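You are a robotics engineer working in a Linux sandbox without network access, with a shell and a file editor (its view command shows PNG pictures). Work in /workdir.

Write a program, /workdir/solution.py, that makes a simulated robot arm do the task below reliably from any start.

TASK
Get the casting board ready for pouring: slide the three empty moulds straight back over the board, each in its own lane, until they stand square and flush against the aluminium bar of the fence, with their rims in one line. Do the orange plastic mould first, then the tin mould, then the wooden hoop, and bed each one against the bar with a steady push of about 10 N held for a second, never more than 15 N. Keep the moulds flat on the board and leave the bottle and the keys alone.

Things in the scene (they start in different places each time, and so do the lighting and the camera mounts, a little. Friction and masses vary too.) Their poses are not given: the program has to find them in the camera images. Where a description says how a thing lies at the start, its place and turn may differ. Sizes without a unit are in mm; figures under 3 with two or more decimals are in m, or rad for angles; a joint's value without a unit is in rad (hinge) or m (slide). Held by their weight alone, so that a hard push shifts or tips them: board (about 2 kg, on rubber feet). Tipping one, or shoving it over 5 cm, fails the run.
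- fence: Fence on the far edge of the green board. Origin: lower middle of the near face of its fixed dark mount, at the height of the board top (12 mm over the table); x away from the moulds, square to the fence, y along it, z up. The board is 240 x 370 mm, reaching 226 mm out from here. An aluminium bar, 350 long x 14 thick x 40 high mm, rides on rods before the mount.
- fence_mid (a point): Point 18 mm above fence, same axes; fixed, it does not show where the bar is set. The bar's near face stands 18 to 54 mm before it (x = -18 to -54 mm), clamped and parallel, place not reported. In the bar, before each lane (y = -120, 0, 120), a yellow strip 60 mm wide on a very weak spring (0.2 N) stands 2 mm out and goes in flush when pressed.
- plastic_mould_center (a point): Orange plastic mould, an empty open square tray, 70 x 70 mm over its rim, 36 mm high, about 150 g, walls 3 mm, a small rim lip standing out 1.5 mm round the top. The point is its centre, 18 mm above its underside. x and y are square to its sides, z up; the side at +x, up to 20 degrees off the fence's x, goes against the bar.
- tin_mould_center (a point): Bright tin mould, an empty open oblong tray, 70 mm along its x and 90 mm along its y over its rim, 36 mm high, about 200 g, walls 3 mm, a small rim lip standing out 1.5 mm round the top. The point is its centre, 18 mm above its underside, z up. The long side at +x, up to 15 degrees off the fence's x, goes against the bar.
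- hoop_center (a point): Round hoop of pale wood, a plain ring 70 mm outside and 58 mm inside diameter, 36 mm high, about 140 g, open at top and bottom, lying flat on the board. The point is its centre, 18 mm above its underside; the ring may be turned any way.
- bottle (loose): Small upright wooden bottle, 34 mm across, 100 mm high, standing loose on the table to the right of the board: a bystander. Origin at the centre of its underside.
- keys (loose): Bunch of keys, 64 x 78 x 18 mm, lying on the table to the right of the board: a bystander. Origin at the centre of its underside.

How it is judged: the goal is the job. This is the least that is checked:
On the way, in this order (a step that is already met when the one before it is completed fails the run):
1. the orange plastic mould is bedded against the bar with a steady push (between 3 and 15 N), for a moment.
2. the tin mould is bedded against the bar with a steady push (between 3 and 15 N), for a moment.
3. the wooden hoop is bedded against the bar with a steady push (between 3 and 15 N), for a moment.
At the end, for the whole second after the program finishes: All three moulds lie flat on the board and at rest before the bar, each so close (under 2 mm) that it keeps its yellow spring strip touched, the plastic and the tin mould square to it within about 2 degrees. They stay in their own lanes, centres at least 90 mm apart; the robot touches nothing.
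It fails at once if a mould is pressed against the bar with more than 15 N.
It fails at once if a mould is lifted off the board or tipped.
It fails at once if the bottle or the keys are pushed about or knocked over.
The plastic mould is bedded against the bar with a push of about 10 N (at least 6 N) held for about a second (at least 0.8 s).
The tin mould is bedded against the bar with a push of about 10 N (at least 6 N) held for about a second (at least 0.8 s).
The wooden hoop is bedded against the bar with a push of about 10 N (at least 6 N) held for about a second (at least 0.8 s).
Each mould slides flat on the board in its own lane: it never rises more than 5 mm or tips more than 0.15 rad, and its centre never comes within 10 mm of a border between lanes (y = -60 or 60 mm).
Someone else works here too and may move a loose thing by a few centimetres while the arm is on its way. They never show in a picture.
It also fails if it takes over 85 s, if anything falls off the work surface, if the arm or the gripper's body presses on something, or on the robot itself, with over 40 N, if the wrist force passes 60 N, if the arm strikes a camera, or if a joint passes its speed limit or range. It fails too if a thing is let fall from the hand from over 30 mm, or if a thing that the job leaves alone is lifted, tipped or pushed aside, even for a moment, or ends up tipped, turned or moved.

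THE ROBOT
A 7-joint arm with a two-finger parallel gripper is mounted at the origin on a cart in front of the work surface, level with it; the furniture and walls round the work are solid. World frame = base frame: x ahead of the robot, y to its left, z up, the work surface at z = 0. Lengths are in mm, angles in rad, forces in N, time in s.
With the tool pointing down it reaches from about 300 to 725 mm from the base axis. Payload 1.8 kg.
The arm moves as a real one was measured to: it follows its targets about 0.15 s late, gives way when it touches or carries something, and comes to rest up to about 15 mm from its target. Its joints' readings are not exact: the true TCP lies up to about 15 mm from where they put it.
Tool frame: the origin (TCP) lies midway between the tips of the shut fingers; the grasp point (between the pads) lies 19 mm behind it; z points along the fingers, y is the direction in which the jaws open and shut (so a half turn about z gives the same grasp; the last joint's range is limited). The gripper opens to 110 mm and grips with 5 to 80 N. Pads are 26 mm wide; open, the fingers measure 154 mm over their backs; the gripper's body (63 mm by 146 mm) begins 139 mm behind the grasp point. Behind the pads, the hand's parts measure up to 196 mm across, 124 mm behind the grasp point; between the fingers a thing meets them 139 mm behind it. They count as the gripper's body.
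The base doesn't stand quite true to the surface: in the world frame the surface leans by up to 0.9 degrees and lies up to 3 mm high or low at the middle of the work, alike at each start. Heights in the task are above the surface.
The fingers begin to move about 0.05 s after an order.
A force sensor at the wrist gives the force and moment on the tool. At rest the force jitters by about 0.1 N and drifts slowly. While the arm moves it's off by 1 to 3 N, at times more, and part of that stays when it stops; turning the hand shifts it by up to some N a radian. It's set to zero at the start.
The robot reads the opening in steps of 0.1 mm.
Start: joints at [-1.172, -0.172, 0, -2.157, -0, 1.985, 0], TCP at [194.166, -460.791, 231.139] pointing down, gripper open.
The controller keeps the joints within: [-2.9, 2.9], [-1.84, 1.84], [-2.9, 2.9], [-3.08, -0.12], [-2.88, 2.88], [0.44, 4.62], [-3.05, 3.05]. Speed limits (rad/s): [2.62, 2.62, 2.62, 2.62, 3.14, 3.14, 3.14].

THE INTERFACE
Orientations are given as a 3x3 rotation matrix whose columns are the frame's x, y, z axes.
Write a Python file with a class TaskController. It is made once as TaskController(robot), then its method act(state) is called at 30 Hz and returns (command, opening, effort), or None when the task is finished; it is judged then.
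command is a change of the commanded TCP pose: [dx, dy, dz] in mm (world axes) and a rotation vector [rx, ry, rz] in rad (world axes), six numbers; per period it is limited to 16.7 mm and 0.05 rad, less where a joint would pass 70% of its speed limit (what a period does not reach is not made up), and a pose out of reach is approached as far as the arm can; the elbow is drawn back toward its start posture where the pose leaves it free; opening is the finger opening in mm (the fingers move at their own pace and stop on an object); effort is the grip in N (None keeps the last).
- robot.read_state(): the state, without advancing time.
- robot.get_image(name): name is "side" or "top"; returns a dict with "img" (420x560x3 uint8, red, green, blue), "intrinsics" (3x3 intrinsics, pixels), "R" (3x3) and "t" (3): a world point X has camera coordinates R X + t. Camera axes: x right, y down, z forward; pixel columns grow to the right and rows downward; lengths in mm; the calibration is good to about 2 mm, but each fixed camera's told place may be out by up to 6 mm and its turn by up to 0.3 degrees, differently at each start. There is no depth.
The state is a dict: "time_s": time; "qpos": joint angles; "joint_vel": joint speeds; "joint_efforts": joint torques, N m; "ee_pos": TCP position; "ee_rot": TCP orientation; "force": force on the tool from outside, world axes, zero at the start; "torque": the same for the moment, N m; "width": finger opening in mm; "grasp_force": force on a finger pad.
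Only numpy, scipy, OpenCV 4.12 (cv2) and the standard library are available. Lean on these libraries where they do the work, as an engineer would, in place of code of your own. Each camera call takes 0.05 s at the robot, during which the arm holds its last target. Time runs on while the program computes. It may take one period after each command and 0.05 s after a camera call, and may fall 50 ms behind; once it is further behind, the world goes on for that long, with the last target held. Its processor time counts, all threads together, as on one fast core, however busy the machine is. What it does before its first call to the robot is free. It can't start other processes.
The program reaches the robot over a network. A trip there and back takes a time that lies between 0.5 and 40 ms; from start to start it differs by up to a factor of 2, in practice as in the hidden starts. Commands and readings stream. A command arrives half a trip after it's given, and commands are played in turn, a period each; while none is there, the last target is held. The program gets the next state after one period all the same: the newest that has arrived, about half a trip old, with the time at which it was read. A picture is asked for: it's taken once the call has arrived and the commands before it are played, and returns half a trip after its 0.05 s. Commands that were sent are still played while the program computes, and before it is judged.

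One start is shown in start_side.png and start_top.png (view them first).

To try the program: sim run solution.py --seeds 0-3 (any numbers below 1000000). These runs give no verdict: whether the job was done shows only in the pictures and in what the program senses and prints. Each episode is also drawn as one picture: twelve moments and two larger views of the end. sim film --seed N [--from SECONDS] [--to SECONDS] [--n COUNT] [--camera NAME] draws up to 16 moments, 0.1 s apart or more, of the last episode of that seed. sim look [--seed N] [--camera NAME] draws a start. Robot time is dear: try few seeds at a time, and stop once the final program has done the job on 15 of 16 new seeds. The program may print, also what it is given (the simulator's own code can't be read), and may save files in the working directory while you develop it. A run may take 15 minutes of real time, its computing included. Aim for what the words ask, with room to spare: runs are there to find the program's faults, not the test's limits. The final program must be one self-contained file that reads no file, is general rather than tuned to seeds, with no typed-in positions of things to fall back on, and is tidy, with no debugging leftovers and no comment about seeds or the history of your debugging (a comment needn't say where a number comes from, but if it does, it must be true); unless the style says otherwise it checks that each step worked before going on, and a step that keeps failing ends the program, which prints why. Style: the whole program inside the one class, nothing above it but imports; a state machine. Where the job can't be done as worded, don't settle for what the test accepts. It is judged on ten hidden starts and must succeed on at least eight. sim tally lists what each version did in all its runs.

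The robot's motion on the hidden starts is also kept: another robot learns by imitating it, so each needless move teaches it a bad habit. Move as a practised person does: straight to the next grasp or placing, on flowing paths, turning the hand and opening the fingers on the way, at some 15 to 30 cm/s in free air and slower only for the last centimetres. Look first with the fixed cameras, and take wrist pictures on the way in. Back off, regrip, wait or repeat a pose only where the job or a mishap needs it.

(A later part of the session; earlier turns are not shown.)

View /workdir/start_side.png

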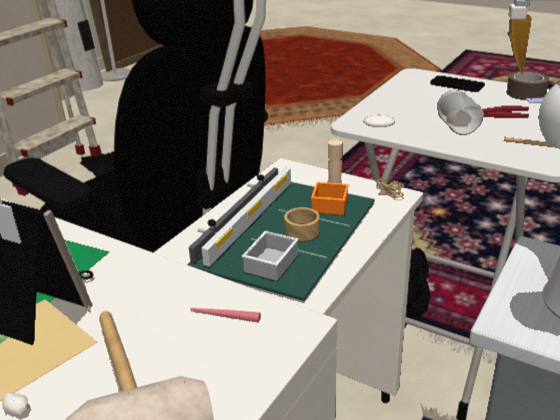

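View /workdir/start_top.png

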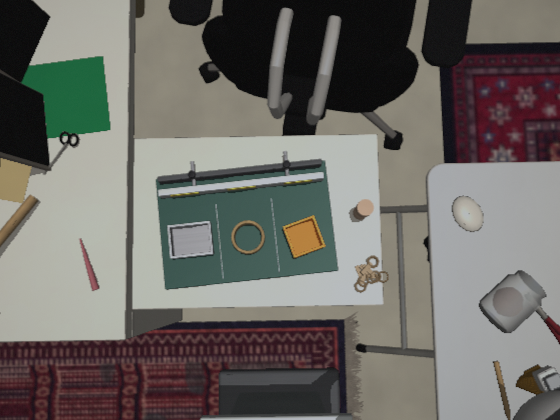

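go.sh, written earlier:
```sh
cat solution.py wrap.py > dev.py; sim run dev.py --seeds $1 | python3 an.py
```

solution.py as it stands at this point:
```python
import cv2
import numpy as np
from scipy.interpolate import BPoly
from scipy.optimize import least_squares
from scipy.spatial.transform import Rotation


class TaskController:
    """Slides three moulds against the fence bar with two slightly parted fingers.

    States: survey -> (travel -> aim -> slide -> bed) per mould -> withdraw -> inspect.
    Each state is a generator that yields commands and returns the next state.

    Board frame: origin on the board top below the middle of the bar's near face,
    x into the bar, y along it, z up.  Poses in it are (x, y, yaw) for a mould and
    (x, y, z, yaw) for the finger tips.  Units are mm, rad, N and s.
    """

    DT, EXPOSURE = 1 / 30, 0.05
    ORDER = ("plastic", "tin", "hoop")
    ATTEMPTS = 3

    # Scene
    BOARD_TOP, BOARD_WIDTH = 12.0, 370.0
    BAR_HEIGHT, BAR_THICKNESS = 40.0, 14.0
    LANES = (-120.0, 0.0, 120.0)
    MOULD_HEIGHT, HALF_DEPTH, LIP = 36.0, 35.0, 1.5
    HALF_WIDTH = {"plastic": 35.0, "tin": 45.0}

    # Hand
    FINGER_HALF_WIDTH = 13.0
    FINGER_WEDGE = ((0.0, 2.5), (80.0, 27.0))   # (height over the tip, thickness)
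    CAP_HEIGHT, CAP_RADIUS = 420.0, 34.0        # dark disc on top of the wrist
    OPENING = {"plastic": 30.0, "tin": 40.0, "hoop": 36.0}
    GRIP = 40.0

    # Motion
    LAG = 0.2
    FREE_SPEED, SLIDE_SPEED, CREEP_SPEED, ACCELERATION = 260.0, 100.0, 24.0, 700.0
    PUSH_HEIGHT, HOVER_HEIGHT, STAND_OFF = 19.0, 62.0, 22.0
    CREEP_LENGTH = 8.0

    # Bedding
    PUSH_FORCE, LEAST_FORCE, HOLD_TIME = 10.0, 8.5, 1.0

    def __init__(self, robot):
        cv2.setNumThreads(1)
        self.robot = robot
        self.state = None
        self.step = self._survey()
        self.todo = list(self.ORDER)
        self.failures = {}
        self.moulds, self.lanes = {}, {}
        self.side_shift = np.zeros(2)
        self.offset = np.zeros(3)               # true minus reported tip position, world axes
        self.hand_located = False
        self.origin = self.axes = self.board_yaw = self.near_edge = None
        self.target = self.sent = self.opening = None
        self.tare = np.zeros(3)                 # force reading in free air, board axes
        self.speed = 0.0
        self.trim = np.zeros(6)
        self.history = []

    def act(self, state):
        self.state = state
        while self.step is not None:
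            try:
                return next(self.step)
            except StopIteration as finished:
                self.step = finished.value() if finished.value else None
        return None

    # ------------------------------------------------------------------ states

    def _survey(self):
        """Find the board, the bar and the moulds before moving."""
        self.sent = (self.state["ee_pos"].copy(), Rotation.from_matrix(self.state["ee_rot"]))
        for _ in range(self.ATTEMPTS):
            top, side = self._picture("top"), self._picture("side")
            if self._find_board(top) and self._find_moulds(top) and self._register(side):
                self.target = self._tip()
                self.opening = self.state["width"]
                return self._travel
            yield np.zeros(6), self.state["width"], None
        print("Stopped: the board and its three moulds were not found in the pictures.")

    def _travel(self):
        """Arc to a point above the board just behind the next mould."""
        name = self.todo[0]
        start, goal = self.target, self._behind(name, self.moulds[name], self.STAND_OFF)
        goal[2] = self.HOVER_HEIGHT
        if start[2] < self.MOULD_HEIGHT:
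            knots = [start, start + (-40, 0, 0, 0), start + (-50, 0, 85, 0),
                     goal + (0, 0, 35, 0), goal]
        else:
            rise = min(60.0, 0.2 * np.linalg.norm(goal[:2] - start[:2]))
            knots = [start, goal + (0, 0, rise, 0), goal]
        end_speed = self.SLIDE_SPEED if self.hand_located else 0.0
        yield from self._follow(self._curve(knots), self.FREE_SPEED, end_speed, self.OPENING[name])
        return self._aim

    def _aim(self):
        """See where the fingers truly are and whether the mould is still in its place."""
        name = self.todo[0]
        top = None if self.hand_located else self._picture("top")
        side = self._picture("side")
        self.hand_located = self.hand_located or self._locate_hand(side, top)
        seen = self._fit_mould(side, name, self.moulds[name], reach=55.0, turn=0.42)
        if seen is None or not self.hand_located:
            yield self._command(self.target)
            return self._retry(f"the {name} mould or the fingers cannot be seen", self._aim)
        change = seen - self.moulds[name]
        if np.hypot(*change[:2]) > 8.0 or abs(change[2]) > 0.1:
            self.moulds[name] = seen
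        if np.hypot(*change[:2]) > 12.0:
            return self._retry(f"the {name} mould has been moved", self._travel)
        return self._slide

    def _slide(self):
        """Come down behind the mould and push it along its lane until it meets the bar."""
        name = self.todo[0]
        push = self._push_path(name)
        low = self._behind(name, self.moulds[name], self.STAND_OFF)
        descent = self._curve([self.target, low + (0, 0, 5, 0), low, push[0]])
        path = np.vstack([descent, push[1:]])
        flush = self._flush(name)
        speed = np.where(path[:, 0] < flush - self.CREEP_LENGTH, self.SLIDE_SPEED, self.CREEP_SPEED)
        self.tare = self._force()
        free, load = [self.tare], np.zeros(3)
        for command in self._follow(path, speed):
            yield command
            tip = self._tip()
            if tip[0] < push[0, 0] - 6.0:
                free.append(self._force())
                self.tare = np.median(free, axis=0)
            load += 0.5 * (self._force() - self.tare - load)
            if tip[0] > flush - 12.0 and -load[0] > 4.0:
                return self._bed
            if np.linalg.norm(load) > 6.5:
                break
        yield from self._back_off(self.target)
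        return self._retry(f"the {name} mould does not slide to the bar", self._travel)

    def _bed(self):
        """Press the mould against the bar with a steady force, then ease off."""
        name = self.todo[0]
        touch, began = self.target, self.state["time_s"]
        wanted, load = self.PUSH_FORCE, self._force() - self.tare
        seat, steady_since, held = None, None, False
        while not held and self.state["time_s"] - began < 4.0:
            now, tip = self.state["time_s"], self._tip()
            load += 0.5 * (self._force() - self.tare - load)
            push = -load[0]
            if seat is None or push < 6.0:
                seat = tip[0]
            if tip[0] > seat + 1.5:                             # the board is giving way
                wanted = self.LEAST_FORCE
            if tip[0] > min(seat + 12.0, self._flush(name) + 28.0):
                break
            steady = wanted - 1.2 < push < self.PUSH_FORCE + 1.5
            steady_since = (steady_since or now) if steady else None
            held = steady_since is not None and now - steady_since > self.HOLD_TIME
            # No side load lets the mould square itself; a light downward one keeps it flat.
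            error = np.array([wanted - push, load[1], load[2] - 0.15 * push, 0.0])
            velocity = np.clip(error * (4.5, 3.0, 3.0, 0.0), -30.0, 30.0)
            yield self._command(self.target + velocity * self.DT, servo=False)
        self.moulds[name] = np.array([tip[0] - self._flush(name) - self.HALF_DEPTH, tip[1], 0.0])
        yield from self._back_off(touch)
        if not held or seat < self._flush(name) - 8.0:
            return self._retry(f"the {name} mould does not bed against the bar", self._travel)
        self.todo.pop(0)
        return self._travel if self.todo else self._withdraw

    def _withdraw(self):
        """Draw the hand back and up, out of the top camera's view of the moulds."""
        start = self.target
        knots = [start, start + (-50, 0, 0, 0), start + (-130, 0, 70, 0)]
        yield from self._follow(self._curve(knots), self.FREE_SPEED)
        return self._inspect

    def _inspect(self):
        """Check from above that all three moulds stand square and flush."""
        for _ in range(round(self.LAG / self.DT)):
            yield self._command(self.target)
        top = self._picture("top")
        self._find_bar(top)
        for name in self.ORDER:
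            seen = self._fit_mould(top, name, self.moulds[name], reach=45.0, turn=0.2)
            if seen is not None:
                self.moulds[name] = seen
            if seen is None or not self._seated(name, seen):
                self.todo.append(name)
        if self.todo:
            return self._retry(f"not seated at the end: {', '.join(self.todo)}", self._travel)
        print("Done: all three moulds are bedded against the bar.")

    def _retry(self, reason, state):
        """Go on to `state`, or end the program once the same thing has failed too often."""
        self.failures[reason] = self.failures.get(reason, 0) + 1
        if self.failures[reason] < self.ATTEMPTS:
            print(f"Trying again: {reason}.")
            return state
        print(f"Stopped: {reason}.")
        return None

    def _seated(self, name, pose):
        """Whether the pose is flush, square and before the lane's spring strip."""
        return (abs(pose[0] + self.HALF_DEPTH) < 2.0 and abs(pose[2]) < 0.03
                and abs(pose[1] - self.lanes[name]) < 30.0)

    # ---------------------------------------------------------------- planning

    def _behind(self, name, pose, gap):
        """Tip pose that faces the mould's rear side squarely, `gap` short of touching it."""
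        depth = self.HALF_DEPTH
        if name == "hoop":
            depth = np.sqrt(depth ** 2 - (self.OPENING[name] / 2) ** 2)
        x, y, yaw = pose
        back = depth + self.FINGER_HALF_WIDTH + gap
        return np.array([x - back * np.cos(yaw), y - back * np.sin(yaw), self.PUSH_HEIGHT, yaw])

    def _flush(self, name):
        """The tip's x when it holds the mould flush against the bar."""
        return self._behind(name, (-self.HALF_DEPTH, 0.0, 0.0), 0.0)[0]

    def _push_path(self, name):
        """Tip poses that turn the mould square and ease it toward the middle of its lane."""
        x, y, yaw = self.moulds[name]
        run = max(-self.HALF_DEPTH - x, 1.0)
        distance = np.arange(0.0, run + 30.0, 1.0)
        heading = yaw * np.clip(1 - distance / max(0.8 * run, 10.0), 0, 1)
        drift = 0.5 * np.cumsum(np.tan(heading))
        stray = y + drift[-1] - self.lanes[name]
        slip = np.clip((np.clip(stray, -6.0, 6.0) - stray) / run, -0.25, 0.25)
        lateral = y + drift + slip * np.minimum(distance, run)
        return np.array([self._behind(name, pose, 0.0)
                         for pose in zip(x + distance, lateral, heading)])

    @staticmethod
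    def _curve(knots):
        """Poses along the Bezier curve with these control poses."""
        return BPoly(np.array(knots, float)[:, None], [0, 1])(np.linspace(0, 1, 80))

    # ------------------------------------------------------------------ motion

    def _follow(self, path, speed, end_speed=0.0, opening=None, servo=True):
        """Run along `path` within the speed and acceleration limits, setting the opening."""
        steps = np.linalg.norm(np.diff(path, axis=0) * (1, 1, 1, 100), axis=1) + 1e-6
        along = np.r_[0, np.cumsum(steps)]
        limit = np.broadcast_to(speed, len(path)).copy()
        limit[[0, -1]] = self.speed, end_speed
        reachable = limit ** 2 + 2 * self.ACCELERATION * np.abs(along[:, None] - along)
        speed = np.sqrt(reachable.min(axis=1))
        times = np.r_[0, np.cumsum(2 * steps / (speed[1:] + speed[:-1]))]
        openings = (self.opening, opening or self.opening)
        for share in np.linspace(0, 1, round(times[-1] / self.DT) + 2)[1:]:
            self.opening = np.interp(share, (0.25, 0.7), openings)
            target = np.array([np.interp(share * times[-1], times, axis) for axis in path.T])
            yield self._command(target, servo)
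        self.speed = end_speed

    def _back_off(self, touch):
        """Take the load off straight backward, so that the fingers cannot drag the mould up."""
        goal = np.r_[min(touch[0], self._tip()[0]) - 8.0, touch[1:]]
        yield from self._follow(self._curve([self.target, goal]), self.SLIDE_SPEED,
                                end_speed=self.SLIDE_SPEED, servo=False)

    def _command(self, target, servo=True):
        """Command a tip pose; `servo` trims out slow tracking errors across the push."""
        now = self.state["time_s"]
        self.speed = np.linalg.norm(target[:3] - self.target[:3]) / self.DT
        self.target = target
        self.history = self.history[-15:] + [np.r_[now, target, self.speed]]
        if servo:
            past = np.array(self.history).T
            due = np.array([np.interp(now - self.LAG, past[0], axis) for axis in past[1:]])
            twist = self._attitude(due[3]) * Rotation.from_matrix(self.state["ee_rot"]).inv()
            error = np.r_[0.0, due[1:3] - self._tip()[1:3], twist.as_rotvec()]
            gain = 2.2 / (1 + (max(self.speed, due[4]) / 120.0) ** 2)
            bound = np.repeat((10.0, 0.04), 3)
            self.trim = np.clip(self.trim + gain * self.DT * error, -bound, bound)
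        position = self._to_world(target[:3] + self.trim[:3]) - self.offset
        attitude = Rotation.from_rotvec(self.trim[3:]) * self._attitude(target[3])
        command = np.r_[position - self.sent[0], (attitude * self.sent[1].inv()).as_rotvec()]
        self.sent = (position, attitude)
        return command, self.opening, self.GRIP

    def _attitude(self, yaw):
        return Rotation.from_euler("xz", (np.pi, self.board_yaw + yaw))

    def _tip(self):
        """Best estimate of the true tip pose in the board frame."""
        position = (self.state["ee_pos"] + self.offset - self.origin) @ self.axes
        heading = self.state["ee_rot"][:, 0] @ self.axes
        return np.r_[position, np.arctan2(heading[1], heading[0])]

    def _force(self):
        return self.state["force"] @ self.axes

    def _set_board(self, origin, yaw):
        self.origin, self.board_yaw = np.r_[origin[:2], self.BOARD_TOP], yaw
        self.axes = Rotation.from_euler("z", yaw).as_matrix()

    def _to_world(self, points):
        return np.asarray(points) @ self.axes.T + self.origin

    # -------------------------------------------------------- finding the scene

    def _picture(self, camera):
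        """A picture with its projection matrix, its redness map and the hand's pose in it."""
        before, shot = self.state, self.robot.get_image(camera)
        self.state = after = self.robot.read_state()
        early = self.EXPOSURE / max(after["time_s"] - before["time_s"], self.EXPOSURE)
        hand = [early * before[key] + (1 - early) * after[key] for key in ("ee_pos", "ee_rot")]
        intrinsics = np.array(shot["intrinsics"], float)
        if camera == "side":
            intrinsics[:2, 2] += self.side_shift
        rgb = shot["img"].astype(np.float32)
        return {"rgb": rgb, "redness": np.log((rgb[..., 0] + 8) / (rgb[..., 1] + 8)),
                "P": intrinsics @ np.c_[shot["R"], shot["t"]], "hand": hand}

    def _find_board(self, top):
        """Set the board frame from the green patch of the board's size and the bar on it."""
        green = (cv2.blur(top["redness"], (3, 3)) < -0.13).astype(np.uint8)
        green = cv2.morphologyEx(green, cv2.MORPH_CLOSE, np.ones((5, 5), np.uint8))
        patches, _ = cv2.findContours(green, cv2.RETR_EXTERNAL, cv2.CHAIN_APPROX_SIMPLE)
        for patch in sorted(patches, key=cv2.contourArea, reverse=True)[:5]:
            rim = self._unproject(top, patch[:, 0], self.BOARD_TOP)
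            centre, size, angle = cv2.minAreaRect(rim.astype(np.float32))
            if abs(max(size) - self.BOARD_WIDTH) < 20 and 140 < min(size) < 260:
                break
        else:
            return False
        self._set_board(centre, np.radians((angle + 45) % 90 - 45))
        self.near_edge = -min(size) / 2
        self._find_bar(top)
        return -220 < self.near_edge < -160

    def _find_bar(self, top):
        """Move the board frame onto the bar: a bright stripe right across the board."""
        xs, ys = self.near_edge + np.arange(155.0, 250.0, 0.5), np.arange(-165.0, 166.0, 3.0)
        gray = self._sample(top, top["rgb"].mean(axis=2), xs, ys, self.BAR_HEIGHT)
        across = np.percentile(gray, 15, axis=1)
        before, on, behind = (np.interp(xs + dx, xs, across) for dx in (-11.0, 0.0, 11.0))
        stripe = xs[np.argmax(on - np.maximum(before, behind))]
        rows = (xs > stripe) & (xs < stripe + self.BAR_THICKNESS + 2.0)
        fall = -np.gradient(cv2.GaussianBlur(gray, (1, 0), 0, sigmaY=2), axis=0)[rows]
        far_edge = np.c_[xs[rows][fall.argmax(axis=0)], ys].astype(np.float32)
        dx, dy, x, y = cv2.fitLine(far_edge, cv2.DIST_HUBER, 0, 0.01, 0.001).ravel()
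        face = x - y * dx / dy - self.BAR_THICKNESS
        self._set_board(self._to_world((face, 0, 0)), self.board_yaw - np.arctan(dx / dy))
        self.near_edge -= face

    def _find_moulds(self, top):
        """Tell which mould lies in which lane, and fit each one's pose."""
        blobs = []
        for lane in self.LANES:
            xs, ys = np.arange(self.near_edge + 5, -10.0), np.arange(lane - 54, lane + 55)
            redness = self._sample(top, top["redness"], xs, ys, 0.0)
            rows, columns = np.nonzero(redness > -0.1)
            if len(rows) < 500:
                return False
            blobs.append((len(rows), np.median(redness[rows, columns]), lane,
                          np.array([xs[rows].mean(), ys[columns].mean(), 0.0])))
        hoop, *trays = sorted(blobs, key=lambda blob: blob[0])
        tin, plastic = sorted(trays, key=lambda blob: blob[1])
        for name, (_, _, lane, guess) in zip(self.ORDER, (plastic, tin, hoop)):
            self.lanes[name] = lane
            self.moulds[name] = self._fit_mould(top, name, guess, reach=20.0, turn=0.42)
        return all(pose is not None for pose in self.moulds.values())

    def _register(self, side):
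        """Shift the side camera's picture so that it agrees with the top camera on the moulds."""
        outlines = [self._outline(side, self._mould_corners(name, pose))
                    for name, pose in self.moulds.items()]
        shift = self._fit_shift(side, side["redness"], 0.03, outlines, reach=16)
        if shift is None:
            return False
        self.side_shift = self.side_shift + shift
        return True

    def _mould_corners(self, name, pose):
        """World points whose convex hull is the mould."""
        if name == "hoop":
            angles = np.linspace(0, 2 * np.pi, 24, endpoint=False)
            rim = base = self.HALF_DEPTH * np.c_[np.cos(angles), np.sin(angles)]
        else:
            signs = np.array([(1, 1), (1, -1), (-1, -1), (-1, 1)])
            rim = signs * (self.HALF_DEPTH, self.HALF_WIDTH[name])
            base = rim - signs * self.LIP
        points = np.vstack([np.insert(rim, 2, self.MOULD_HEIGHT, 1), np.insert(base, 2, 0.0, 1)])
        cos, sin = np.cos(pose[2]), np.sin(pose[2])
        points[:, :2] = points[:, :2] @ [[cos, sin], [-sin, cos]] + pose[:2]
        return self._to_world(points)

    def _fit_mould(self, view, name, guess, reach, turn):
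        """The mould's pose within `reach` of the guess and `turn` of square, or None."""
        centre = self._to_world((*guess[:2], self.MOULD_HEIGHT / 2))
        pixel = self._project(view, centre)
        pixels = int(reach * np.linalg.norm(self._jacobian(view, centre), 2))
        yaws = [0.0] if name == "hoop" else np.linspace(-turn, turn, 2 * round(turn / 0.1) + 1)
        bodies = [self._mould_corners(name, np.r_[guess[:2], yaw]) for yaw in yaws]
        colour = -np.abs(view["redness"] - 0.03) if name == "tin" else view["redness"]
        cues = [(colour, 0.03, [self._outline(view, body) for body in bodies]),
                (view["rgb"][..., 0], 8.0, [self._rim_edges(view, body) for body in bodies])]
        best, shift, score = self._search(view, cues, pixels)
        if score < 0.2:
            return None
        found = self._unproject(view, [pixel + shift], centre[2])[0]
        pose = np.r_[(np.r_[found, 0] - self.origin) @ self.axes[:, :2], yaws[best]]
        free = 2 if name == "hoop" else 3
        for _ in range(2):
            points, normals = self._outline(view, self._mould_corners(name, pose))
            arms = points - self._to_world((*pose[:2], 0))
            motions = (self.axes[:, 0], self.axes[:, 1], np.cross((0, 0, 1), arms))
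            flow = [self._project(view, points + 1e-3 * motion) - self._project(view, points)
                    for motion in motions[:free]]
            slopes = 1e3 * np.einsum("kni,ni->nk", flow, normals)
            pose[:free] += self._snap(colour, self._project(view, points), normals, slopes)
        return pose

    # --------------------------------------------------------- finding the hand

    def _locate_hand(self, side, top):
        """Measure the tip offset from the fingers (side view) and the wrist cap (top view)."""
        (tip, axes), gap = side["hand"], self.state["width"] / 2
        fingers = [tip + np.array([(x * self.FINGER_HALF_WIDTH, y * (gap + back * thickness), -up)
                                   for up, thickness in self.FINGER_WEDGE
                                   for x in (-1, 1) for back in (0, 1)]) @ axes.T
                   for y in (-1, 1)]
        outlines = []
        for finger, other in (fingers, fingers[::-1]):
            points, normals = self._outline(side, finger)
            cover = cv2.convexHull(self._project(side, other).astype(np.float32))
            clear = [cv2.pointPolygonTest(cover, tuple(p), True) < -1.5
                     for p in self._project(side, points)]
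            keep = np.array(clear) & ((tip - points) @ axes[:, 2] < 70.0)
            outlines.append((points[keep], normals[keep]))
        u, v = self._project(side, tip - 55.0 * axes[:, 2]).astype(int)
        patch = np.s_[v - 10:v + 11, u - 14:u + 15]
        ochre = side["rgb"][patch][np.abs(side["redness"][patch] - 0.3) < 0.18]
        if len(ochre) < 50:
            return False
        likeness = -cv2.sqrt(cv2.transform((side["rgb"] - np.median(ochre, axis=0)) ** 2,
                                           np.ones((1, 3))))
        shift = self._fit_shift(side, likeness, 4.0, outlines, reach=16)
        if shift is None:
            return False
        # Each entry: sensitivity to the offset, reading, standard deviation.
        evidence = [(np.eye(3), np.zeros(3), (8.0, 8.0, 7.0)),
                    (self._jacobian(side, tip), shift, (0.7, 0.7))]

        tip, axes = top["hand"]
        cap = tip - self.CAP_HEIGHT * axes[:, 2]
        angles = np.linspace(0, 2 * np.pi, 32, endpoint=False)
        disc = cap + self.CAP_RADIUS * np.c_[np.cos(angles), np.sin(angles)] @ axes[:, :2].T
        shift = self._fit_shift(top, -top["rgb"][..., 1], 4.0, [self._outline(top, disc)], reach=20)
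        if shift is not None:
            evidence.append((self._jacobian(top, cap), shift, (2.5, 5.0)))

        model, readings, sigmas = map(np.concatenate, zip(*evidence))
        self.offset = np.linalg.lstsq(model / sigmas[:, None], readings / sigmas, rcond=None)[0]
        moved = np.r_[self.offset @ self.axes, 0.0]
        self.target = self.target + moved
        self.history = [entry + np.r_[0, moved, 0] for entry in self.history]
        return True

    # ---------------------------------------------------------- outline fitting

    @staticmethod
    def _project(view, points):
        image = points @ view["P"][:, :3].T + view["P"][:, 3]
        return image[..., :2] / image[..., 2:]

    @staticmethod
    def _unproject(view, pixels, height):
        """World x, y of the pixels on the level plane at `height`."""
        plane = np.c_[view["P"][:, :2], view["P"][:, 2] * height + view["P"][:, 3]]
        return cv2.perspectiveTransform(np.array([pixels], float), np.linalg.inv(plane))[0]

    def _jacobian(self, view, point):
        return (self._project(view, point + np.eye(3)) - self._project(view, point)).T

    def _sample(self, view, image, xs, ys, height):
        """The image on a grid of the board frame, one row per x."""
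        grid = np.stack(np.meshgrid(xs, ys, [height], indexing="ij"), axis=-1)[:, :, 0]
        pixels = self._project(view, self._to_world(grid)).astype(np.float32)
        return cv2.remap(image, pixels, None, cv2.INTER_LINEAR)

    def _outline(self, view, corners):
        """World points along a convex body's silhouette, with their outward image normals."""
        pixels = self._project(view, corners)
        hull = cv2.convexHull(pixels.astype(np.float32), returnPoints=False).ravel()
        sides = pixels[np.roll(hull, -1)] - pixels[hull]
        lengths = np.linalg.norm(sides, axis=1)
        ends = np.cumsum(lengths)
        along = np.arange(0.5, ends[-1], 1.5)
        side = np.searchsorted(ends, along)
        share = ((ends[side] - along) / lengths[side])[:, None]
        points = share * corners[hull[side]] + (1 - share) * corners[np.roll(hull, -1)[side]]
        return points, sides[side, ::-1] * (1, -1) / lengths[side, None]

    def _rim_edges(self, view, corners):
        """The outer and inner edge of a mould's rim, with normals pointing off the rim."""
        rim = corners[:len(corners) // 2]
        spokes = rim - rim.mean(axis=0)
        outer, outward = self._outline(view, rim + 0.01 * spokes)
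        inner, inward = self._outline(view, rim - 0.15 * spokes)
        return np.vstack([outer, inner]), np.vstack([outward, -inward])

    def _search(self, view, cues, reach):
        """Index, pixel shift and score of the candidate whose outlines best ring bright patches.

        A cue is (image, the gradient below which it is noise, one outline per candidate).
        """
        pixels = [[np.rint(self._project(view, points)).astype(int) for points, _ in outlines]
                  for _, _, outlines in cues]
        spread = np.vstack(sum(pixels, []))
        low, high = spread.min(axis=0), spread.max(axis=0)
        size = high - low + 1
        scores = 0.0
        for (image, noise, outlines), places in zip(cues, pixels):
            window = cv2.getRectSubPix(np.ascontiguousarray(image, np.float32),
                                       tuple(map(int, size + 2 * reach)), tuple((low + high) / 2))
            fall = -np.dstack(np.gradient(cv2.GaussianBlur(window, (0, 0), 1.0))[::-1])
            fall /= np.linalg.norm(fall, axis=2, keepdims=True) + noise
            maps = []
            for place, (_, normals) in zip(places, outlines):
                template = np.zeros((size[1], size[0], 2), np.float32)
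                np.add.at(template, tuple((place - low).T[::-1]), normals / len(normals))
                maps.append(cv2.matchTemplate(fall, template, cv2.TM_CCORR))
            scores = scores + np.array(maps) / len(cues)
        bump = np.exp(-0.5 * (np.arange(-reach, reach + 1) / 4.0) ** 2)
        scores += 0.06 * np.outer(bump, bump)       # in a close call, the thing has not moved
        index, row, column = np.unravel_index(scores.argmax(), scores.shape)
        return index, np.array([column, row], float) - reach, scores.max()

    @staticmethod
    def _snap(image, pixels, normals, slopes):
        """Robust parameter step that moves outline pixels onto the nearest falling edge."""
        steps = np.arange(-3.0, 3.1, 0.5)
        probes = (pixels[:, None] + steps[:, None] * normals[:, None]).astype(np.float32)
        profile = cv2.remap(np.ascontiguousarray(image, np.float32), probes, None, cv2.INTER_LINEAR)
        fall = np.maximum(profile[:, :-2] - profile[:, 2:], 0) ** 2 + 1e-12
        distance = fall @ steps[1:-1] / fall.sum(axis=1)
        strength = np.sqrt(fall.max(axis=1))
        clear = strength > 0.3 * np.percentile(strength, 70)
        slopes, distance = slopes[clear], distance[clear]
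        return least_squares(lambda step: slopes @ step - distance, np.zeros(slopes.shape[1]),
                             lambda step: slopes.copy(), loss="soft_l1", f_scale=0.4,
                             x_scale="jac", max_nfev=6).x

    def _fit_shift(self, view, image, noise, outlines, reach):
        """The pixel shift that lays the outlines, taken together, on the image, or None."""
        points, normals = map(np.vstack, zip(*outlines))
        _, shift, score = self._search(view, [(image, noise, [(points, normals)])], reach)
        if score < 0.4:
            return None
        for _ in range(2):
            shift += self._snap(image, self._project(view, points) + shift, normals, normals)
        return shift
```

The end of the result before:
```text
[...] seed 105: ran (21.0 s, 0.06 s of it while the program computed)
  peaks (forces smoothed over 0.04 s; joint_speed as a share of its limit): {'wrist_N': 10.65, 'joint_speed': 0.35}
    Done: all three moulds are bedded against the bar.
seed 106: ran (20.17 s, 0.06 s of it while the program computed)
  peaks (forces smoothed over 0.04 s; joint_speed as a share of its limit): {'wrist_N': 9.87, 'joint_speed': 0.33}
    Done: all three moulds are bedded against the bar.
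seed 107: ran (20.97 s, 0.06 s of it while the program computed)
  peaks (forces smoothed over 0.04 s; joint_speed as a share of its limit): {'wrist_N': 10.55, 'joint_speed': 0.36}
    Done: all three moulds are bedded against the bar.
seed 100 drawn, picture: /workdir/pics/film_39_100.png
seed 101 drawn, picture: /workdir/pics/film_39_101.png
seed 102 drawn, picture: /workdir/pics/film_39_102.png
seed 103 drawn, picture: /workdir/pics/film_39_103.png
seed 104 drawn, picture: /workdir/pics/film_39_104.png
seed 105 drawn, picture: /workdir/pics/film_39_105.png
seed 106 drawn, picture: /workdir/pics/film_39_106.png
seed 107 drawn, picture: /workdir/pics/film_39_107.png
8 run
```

```bash
cd /workdir; sim run solution.py --seeds 108-115 | grep -vE "printed|drawn"; python3 - <<'E'
import cv2,glob,numpy as np
L=[]
for s in range(100,116):
    I=cv2.imread(sorted(glob.glob(f'pics/film_*_{s}.png'))[-1])[675:,:600][130:340,140:450]
    I=cv2.resize(I,None,fx=1.55,fy=1.55,interpolation=cv2.INTER_CUBIC);cv2.putText(I,str(s),(5,20),0,.7,(255,0,255),2);L.append(I)
cv2.imwrite('z.png',np.vstack([np.hstack(L[i:i+4]) for i in range(0,16,4)]))
E
sim tally
```

View /workdir/z.png

```text
seed 108: ran (20.63 s, 0.06 s of it while the program computed)
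  peaks (forces smoothed over 0.04 s; joint_speed as a share of its limit): {'wrist_N': 10.65, 'joint_speed': 0.36}
    Done: all three moulds are bedded against the bar.
seed 109: ran (19.77 s, 0.06 s of it while the program computed)
  peaks (forces smoothed over 0.04 s; joint_speed as a share of its limit): {'wrist_N': 10.37, 'joint_speed': 0.38}
    Done: all three moulds are bedded against the bar.
seed 110: ran (20.88 s, 0.05 s of it while the program computed)
  peaks (forces smoothed over 0.04 s; joint_speed as a share of its limit): {'wrist_N': 10.63, 'joint_speed': 0.34}
    Done: all three moulds are bedded against the bar.
seed 111: ran (20.37 s, 0.06 s of it while the program computed)
  peaks (forces smoothed over 0.04 s; joint_speed as a share of its limit): {'wrist_N': 10.59, 'joint_speed': 0.34}
    Done: all three moulds are bedded against the bar.
seed 112: ran (19.91 s, 0.06 s of it while the program computed)
  peaks (forces smoothed over 0.04 s; joint_speed as a share of its limit): {'wrist_N': 10.25, 'joint_speed': 0.32}
    Done: all three moulds are bedded against the bar.
seed 113: ran (20.77 s, 0.06 s of it while the program computed)
  peaks (forces smoothed over 0.04 s; joint_speed as a share of its limit): {'wrist_N': 10.47, 'joint_speed': 0.36}
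    Done: all three moulds are bedded against the bar.
seed 114: ran (25.72 s, 0.06 s of it while the program computed)
  peaks (forces smoothed over 0.04 s; joint_speed as a share of its limit): {'wrist_N': 10.49, 'joint_speed': 0.38}
    Trying again: not seated at the end: plastic.
    Done: all three moulds are bedded against the bar.
seed 115: ran (21.1 s, 0.06 s of it while the program computed)
  peaks (forces smoothed over 0.04 s; joint_speed as a share of its limit): {'wrist_N': 10.72, 'joint_speed': 0.34}
    Done: all three moulds are bedded against the bar.
8 run
version 1, grab.py: 12 runs, on seeds 0-11; peak wrist force 0 N, highest fall 0 mm, largest shift of a thing to be left alone 0 mm
version 2, mv.py: 2 runs, on seeds 0,3; peak wrist force 2 N, highest fall 0 mm, largest shift of a thing to be left alone 0 mm
version 3, dev.py: 2 runs, on seeds 0-1; peak wrist force 19 N, highest fall 0 mm, largest shift of a thing to be left alone 0 mm
version 4, dev.py: 4 runs, on seeds 0-3; peak wrist force 10 N, highest fall 0 mm, largest shift of a thing to be left alone 0 mm
version 5, dev.py: 8 runs, on seeds 4-11; peak wrist force 11 N, highest fall 0 mm, largest shift of a thing to be left alone 0 mm
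version 6, dev.py: 3 runs, on seeds 12-14; peak wrist force 11 N, highest fall 0 mm, largest shift of a thing to be left alone 0 mm
version 7, solution.py as it stands: 16 runs, on seeds 100-115; peak wrist force 11 N, highest fall 0 mm, largest shift of a thing to be left alone 0 mm
```

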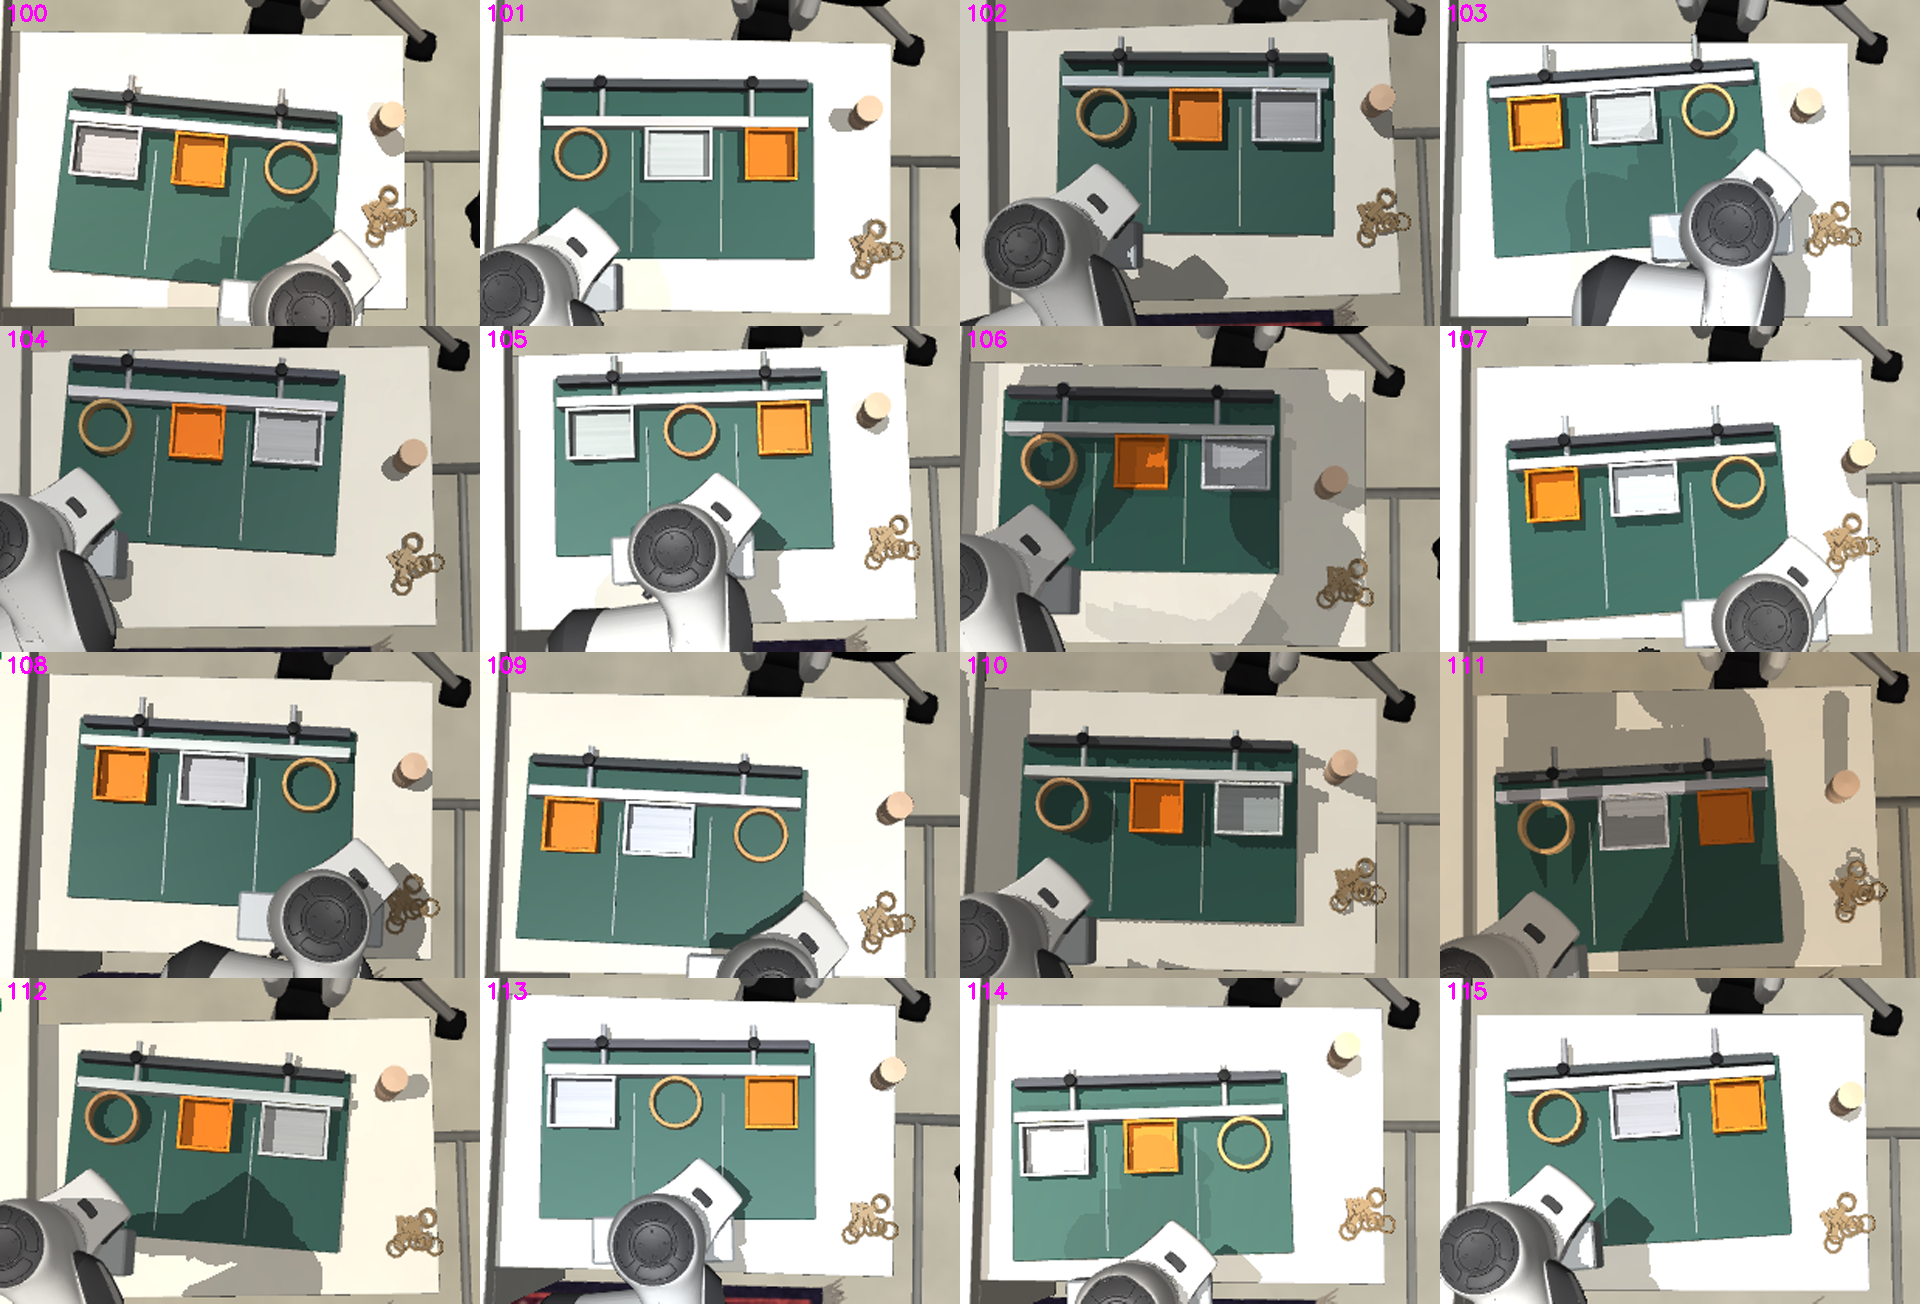

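```bash
cd /workdir; bash go.sh 114; python3 - <<'E'
import pickle,glob,os,cv2,numpy as np
f=max(glob.glob('logs/*.pkl'),key=os.path.getmtime);d=pickle.load(open(f,'rb'));L=[]
for p in d['pics']:
    if p[4]=='_inspect':
        x=p[2]@np.r_[d['origin']+[-35,0,36],1]
        L.append(cv2.resize(cv2.getRectSubPix(p[1][:,:,::-1].copy(),(200,70),tuple(x[:2]/x[2])),None,fx=7,fy=7,interpolation=cv2.INTER_CUBIC))
cv2.imwrite('z.png',np.vstack(L))
E
```

View /workdir/z.png

```text
seed 114: ran (25.77 s, 0.11 s of it while the program computed)
  : {'wrist_N': 10.49, 'joint_speed': 0.38}
    Trying again: not seated at the end: plastic.
    Done: all three moulds are bedded against the bar.
   580_77 {'plastic': 0.0, 'tin': 120.0, 'hoop': -120.0}
   hand [-14.6  -4.0  -6.2] [0.77, 0.85]
   _survey p[-39.2  -5.4   0.1] 0.68 | t[-50.0   1.7 -12.5] 0.63 | h[-52.2  -4.0   0.0] 0.84
   _aim p[-0.1  0.7 -0.6] 0.78 | t[ 0.8 -1.1  0.1] 0.77 | h[-2.6  3.6  0.0] 0.63 | p[ 0.7  1.3 -0.4] 0.75
   _inspect p[-2.2 -3.4  0.0] 0.6 | t[-1.1  3.4  0.3] 0.48 | h[ 0.3 -4.1  0.0] 0.77 | p[-1.8 -3.3 -1.4] 0.61 | t[-1.1  3.4  0.3] 0.49 | h[ 0.3 -4.1  0.0] 0.78
   board moved [0.1 0.0] -0.05 min clearance 26.5 min z 11.2
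   plastic  t 3.0 4.9 6.9 max 10.3 >8N 1.57s hold [-9.8  0.8  1.5] slide [-1.2 -0.6  1.2] after [ 0.6 -1.3 -0.1] x [1.5 1.2] y -4.1 z [16.8 17.5] yaw 0.3
   tin      t 7.9 9.9 11.9 max 10.1 >8N 1.50s hold [-9.7  0.6  1.5] slide [-1.2  0.1  1.2] after [-0.6  1.9 -0.2] x [1.4 1.2] y 0.5 z [17.0 17.7] yaw 0.5
   hoop     t 13.3 15.3 17.5 max 10.2 >8N 1.60s hold [-9.8 -0.3  1.6] slide [-1.6  0.4  2.0] after [ 0.8  0.9 -1.1] x [3.7 3.7] y -5.3 z [18.2 19.0] yaw -0.2
   plastic  t 19.6 21.1 23.2 max 10.0 >8N 1.63s hold [-9.6  0.3  1.6] slide [-0.1 -0.3  0.5] after [ 0.7 -0.1 -0.4] x [1.9 1.8] y -2.9 z [17.9 18.5] yaw 0.0
1 run
```

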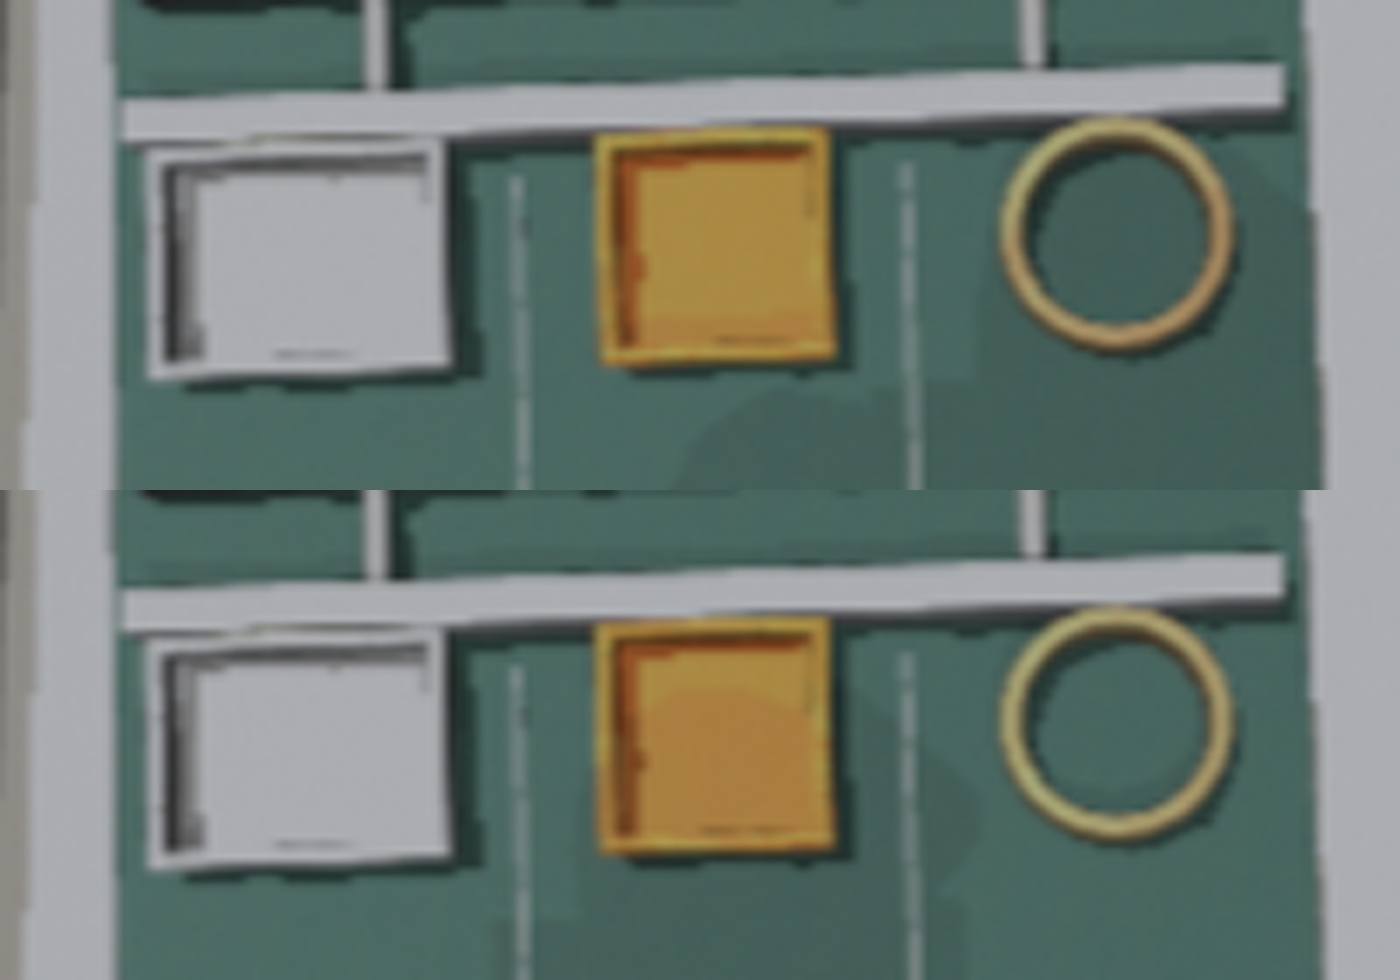

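```bash
cd /workdir; cat > chk3.py <<'E'
import pickle,glob,cv2,numpy as np
np.set_printoptions(precision=2,suppress=True,linewidth=200)
def view(p):
    rgb=p[1].astype(np.float32);return dict(rgb=rgb,redness=np.log((rgb[...,0]+8)/(rgb[...,1]+8)),P=p[2])
from solution import TaskController as TC
D=[pickle.load(open(f,'rb')) for f in sorted(glob.glob('logs/*.pkl'))]
for cap in (9,.35,.25,.18,.12):
    R={}
    for d in D:
        c=TC(None);a=view(d['pics'][0]);c._find_board(a);c._find_moulds(a)
        for p in d['pics']:
            if p[4]=='_inspect':
                v=view(p);c._find_bar(v);v['redness']=np.minimum(v['redness'],cap)
                for n in c.ORDER:
                    q=c._fit_mould(v,n,np.array([-35,c.moulds[n][1],0]),45,.2);R.setdefault(n,[]).append((q[0]+35,q[2]*57.3))
    print(cap,len(R[n]),*[(n,np.min(v,0),np.max(v,0)) for n,v in R.items()])
E
python3 chk3.py
```

```text
9 20 ('plastic', array([-2.17, -1.08]), array([0.14, 0.49])) ('tin', array([-1.13, -0.14]), array([0.38, 0.34])) ('hoop', array([-0.54,  0.  ]), array([0.83, 0.  ]))
0.35 20 ('plastic', array([-1.66, -0.91]), array([0.16, 0.55])) ('tin', array([-1.13, -0.14]), array([0.38, 0.34])) ('hoop', array([-0.54,  0.  ]), array([0.83, 0.  ]))
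0.25 20 ('plastic', array([-1.1 , -0.91]), array([0.15, 0.56])) ('tin', array([-1.13, -0.14]), array([0.38, 0.34])) ('hoop', array([-0.54,  0.  ]), array([0.83, 0.  ]))
0.18 20 ('plastic', array([-0.94, -0.8 ]), array([0.2, 0.6])) ('tin', array([-1.13, -0.14]), array([0.38, 0.34])) ('hoop', array([-0.53,  0.  ]), array([0.83, 0.  ]))
0.12 20 ('plastic', array([-1.09, -1.03]), array([0.08, 0.67])) ('tin', array([-1.13, -0.14]), array([0.38, 0.34])) ('hoop', array([-0.56,  0.  ]), array([0.84, 0.  ]))
```

```bash
cd /workdir; python3 - <<'E'
s=open('solution.py').read()
a='''        top = self._picture("top")
        self._find_bar(top)
'''
assert s.count(a)==1
s=s.replace(a,'''        top = self._picture("top")
        top["redness"] = np.minimum(top["redness"], 0.2)    # hides edges within the orange
        self._find_bar(top)
''')
open('solution.py','w').write(s)
E
sim run solution.py --seeds 114,200-215 | grep -vE "printed|drawn" | sed 's/peaks (.*limit)//' | paste -s | sed 's/seed /\nseed /g'; python3 - <<'E'
import cv2,glob,numpy as np
L=[]
for s in range(200,216):
    I=cv2.imread(sorted(glob.glob(f'pics/film_*_{s}.png'))[-1])[675:,:600][130:340,140:450]
    I=cv2.resize(I,None,fx=1.55,fy=1.55,interpolation=cv2.INTER_CUBIC);cv2.putText(I,str(s),(5,20),0,.7,(255,0,255),2);L.append(I)
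cv2.imwrite('z.png',np.vstack([np.hstack(L[i:i+4]) for i in range(0,16,4)]))
E
sim tally | tail -2
```

View /workdir/z.png

```text

seed 114: ran (19.96 s, 0.06 s of it while the program computed)	  : {'wrist_N': 10.49, 'joint_speed': 0.37}	    Done: all three moulds are bedded against the bar.	
seed 200: ran (20.87 s, 0.06 s of it while the program computed)	  : {'wrist_N': 10.08, 'joint_speed': 0.35}	    Done: all three moulds are bedded against the bar.	
seed 201: ran (21.49 s, 0.05 s of it while the program computed)	  : {'wrist_N': 10.25, 'joint_speed': 0.35}	    Done: all three moulds are bedded against the bar.	
seed 202: ran (20.5 s, 0.06 s of it while the program computed)	  : {'wrist_N': 10.52, 'joint_speed': 0.37}	    Done: all three moulds are bedded against the bar.	
seed 203: ran (21.4 s, 0.06 s of it while the program computed)	  : {'wrist_N': 11.19, 'joint_speed': 0.34}	    Done: all three moulds are bedded against the bar.	
seed 204: ran (20.5 s, 0.06 s of it while the program computed)	  : {'wrist_N': 10.3, 'joint_speed': 0.35}	    Done: all three moulds are bedded against the bar.	
seed 205: ran (21.56 s, 0.06 s of it while the program computed)	  : {'wrist_N': 10.32, 'joint_speed': 0.34}	    Done: all three moulds are bedded against the bar.	
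seed 206: ran (20.09 s, 0.06 s of it while the program computed)	  : {'wrist_N': 10.11, 'joint_speed': 0.35}	    Done: all three moulds are bedded against the bar.	
seed 207: ran (20.83 s, 0.06 s of it while the program computed)	  : {'wrist_N': 10.38, 'joint_speed': 0.36}	    Done: all three moulds are bedded against the bar.	
seed 208: ran (19.92 s, 0.06 s of it while the program computed)	  : {'wrist_N': 10.81, 'joint_speed': 0.34}	    Done: all three moulds are bedded against the bar.	
seed 209: ran (20.52 s, 0.05 s of it while the program computed)	  : {'wrist_N': 10.55, 'joint_speed': 0.36}	    Done: all three moulds are bedded against the bar.	
seed 210: ran (20.06 s, 0.06 s of it while the program computed)	  : {'wrist_N': 10.11, 'joint_speed': 0.34}	    Done: all three moulds are bedded against the bar.	
seed 211: ran (20.41 s, 0.06 s of it while the program computed)	  : {'wrist_N': 10.38, 'joint_speed': 0.37}	    Done: all three moulds are bedded against the bar.	
seed 212: ran (21.22 s, 0.05 s of it while the program computed)	  : {'wrist_N': 11.1, 'joint_speed': 0.34}	    Done: all three moulds are bedded against the bar.	
seed 213: ran (20.63 s, 0.06 s of it while the program computed)	  : {'wrist_N': 10.79, 'joint_speed': 0.37}	    Done: all three moulds are bedded against the bar.	
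seed 214: ran (20.7 s, 0.06 s of it while the program computed)	  : {'wrist_N': 10.58, 'joint_speed': 0.36}	    Done: all three moulds are bedded against the bar.	
seed 215: ran (20.77 s, 0.06 s of it while the program computed)	  : {'wrist_N': 10.63, 'joint_speed': 0.34}	    Done: all three moulds are bedded against the bar.	17 run
version 8, dev.py: 1 runs, on seeds 114; peak wrist force 10 N, highest fall 0 mm, largest shift of a thing to be left alone 0 mm
version 9, solution.py as it stands: 17 runs, on seeds 114,200-215; peak wrist force 11 N, highest fall 0 mm, largest shift of a thing to be left alone 0 mm
```

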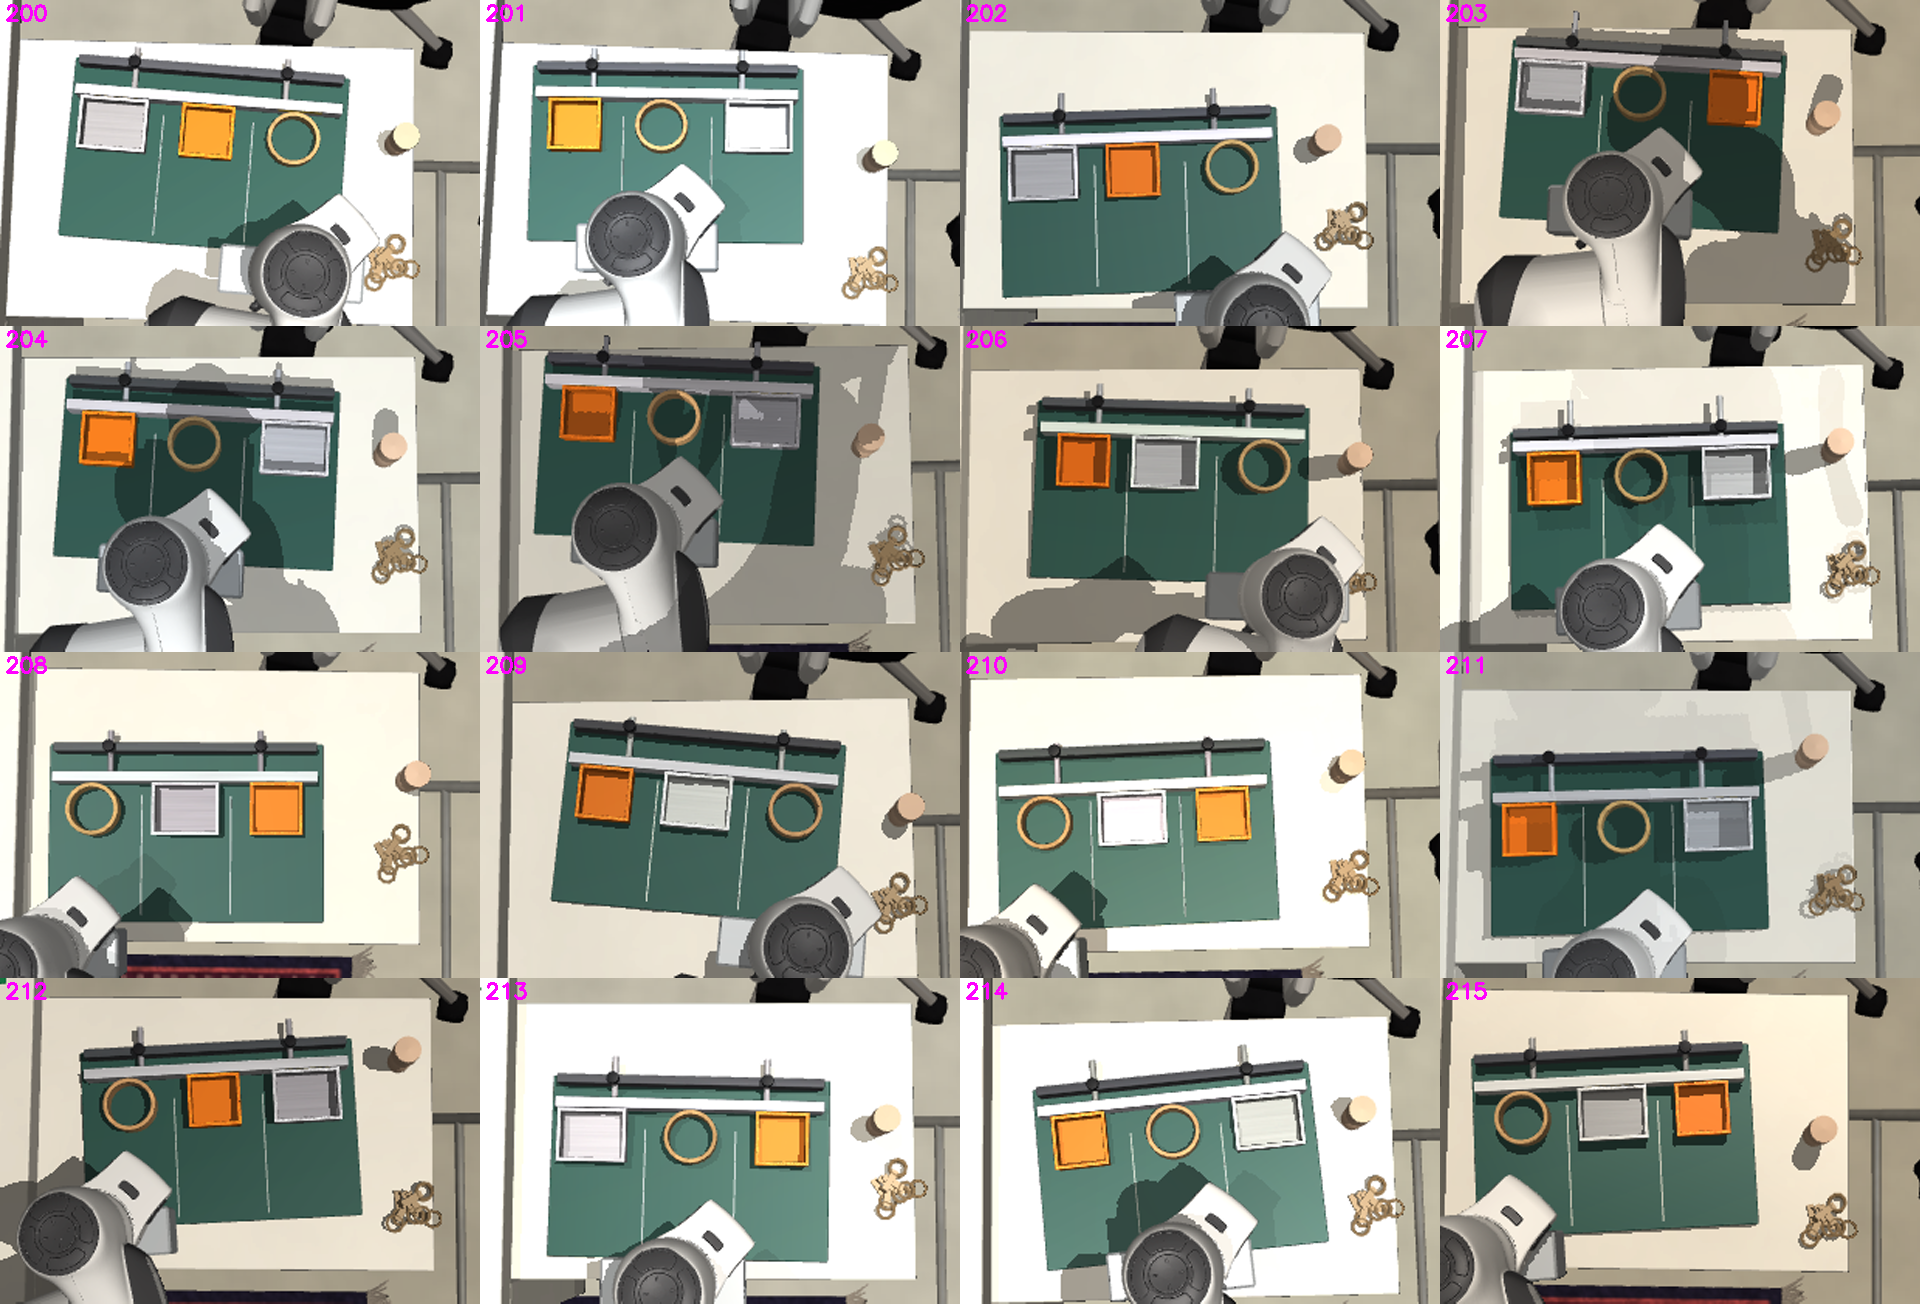

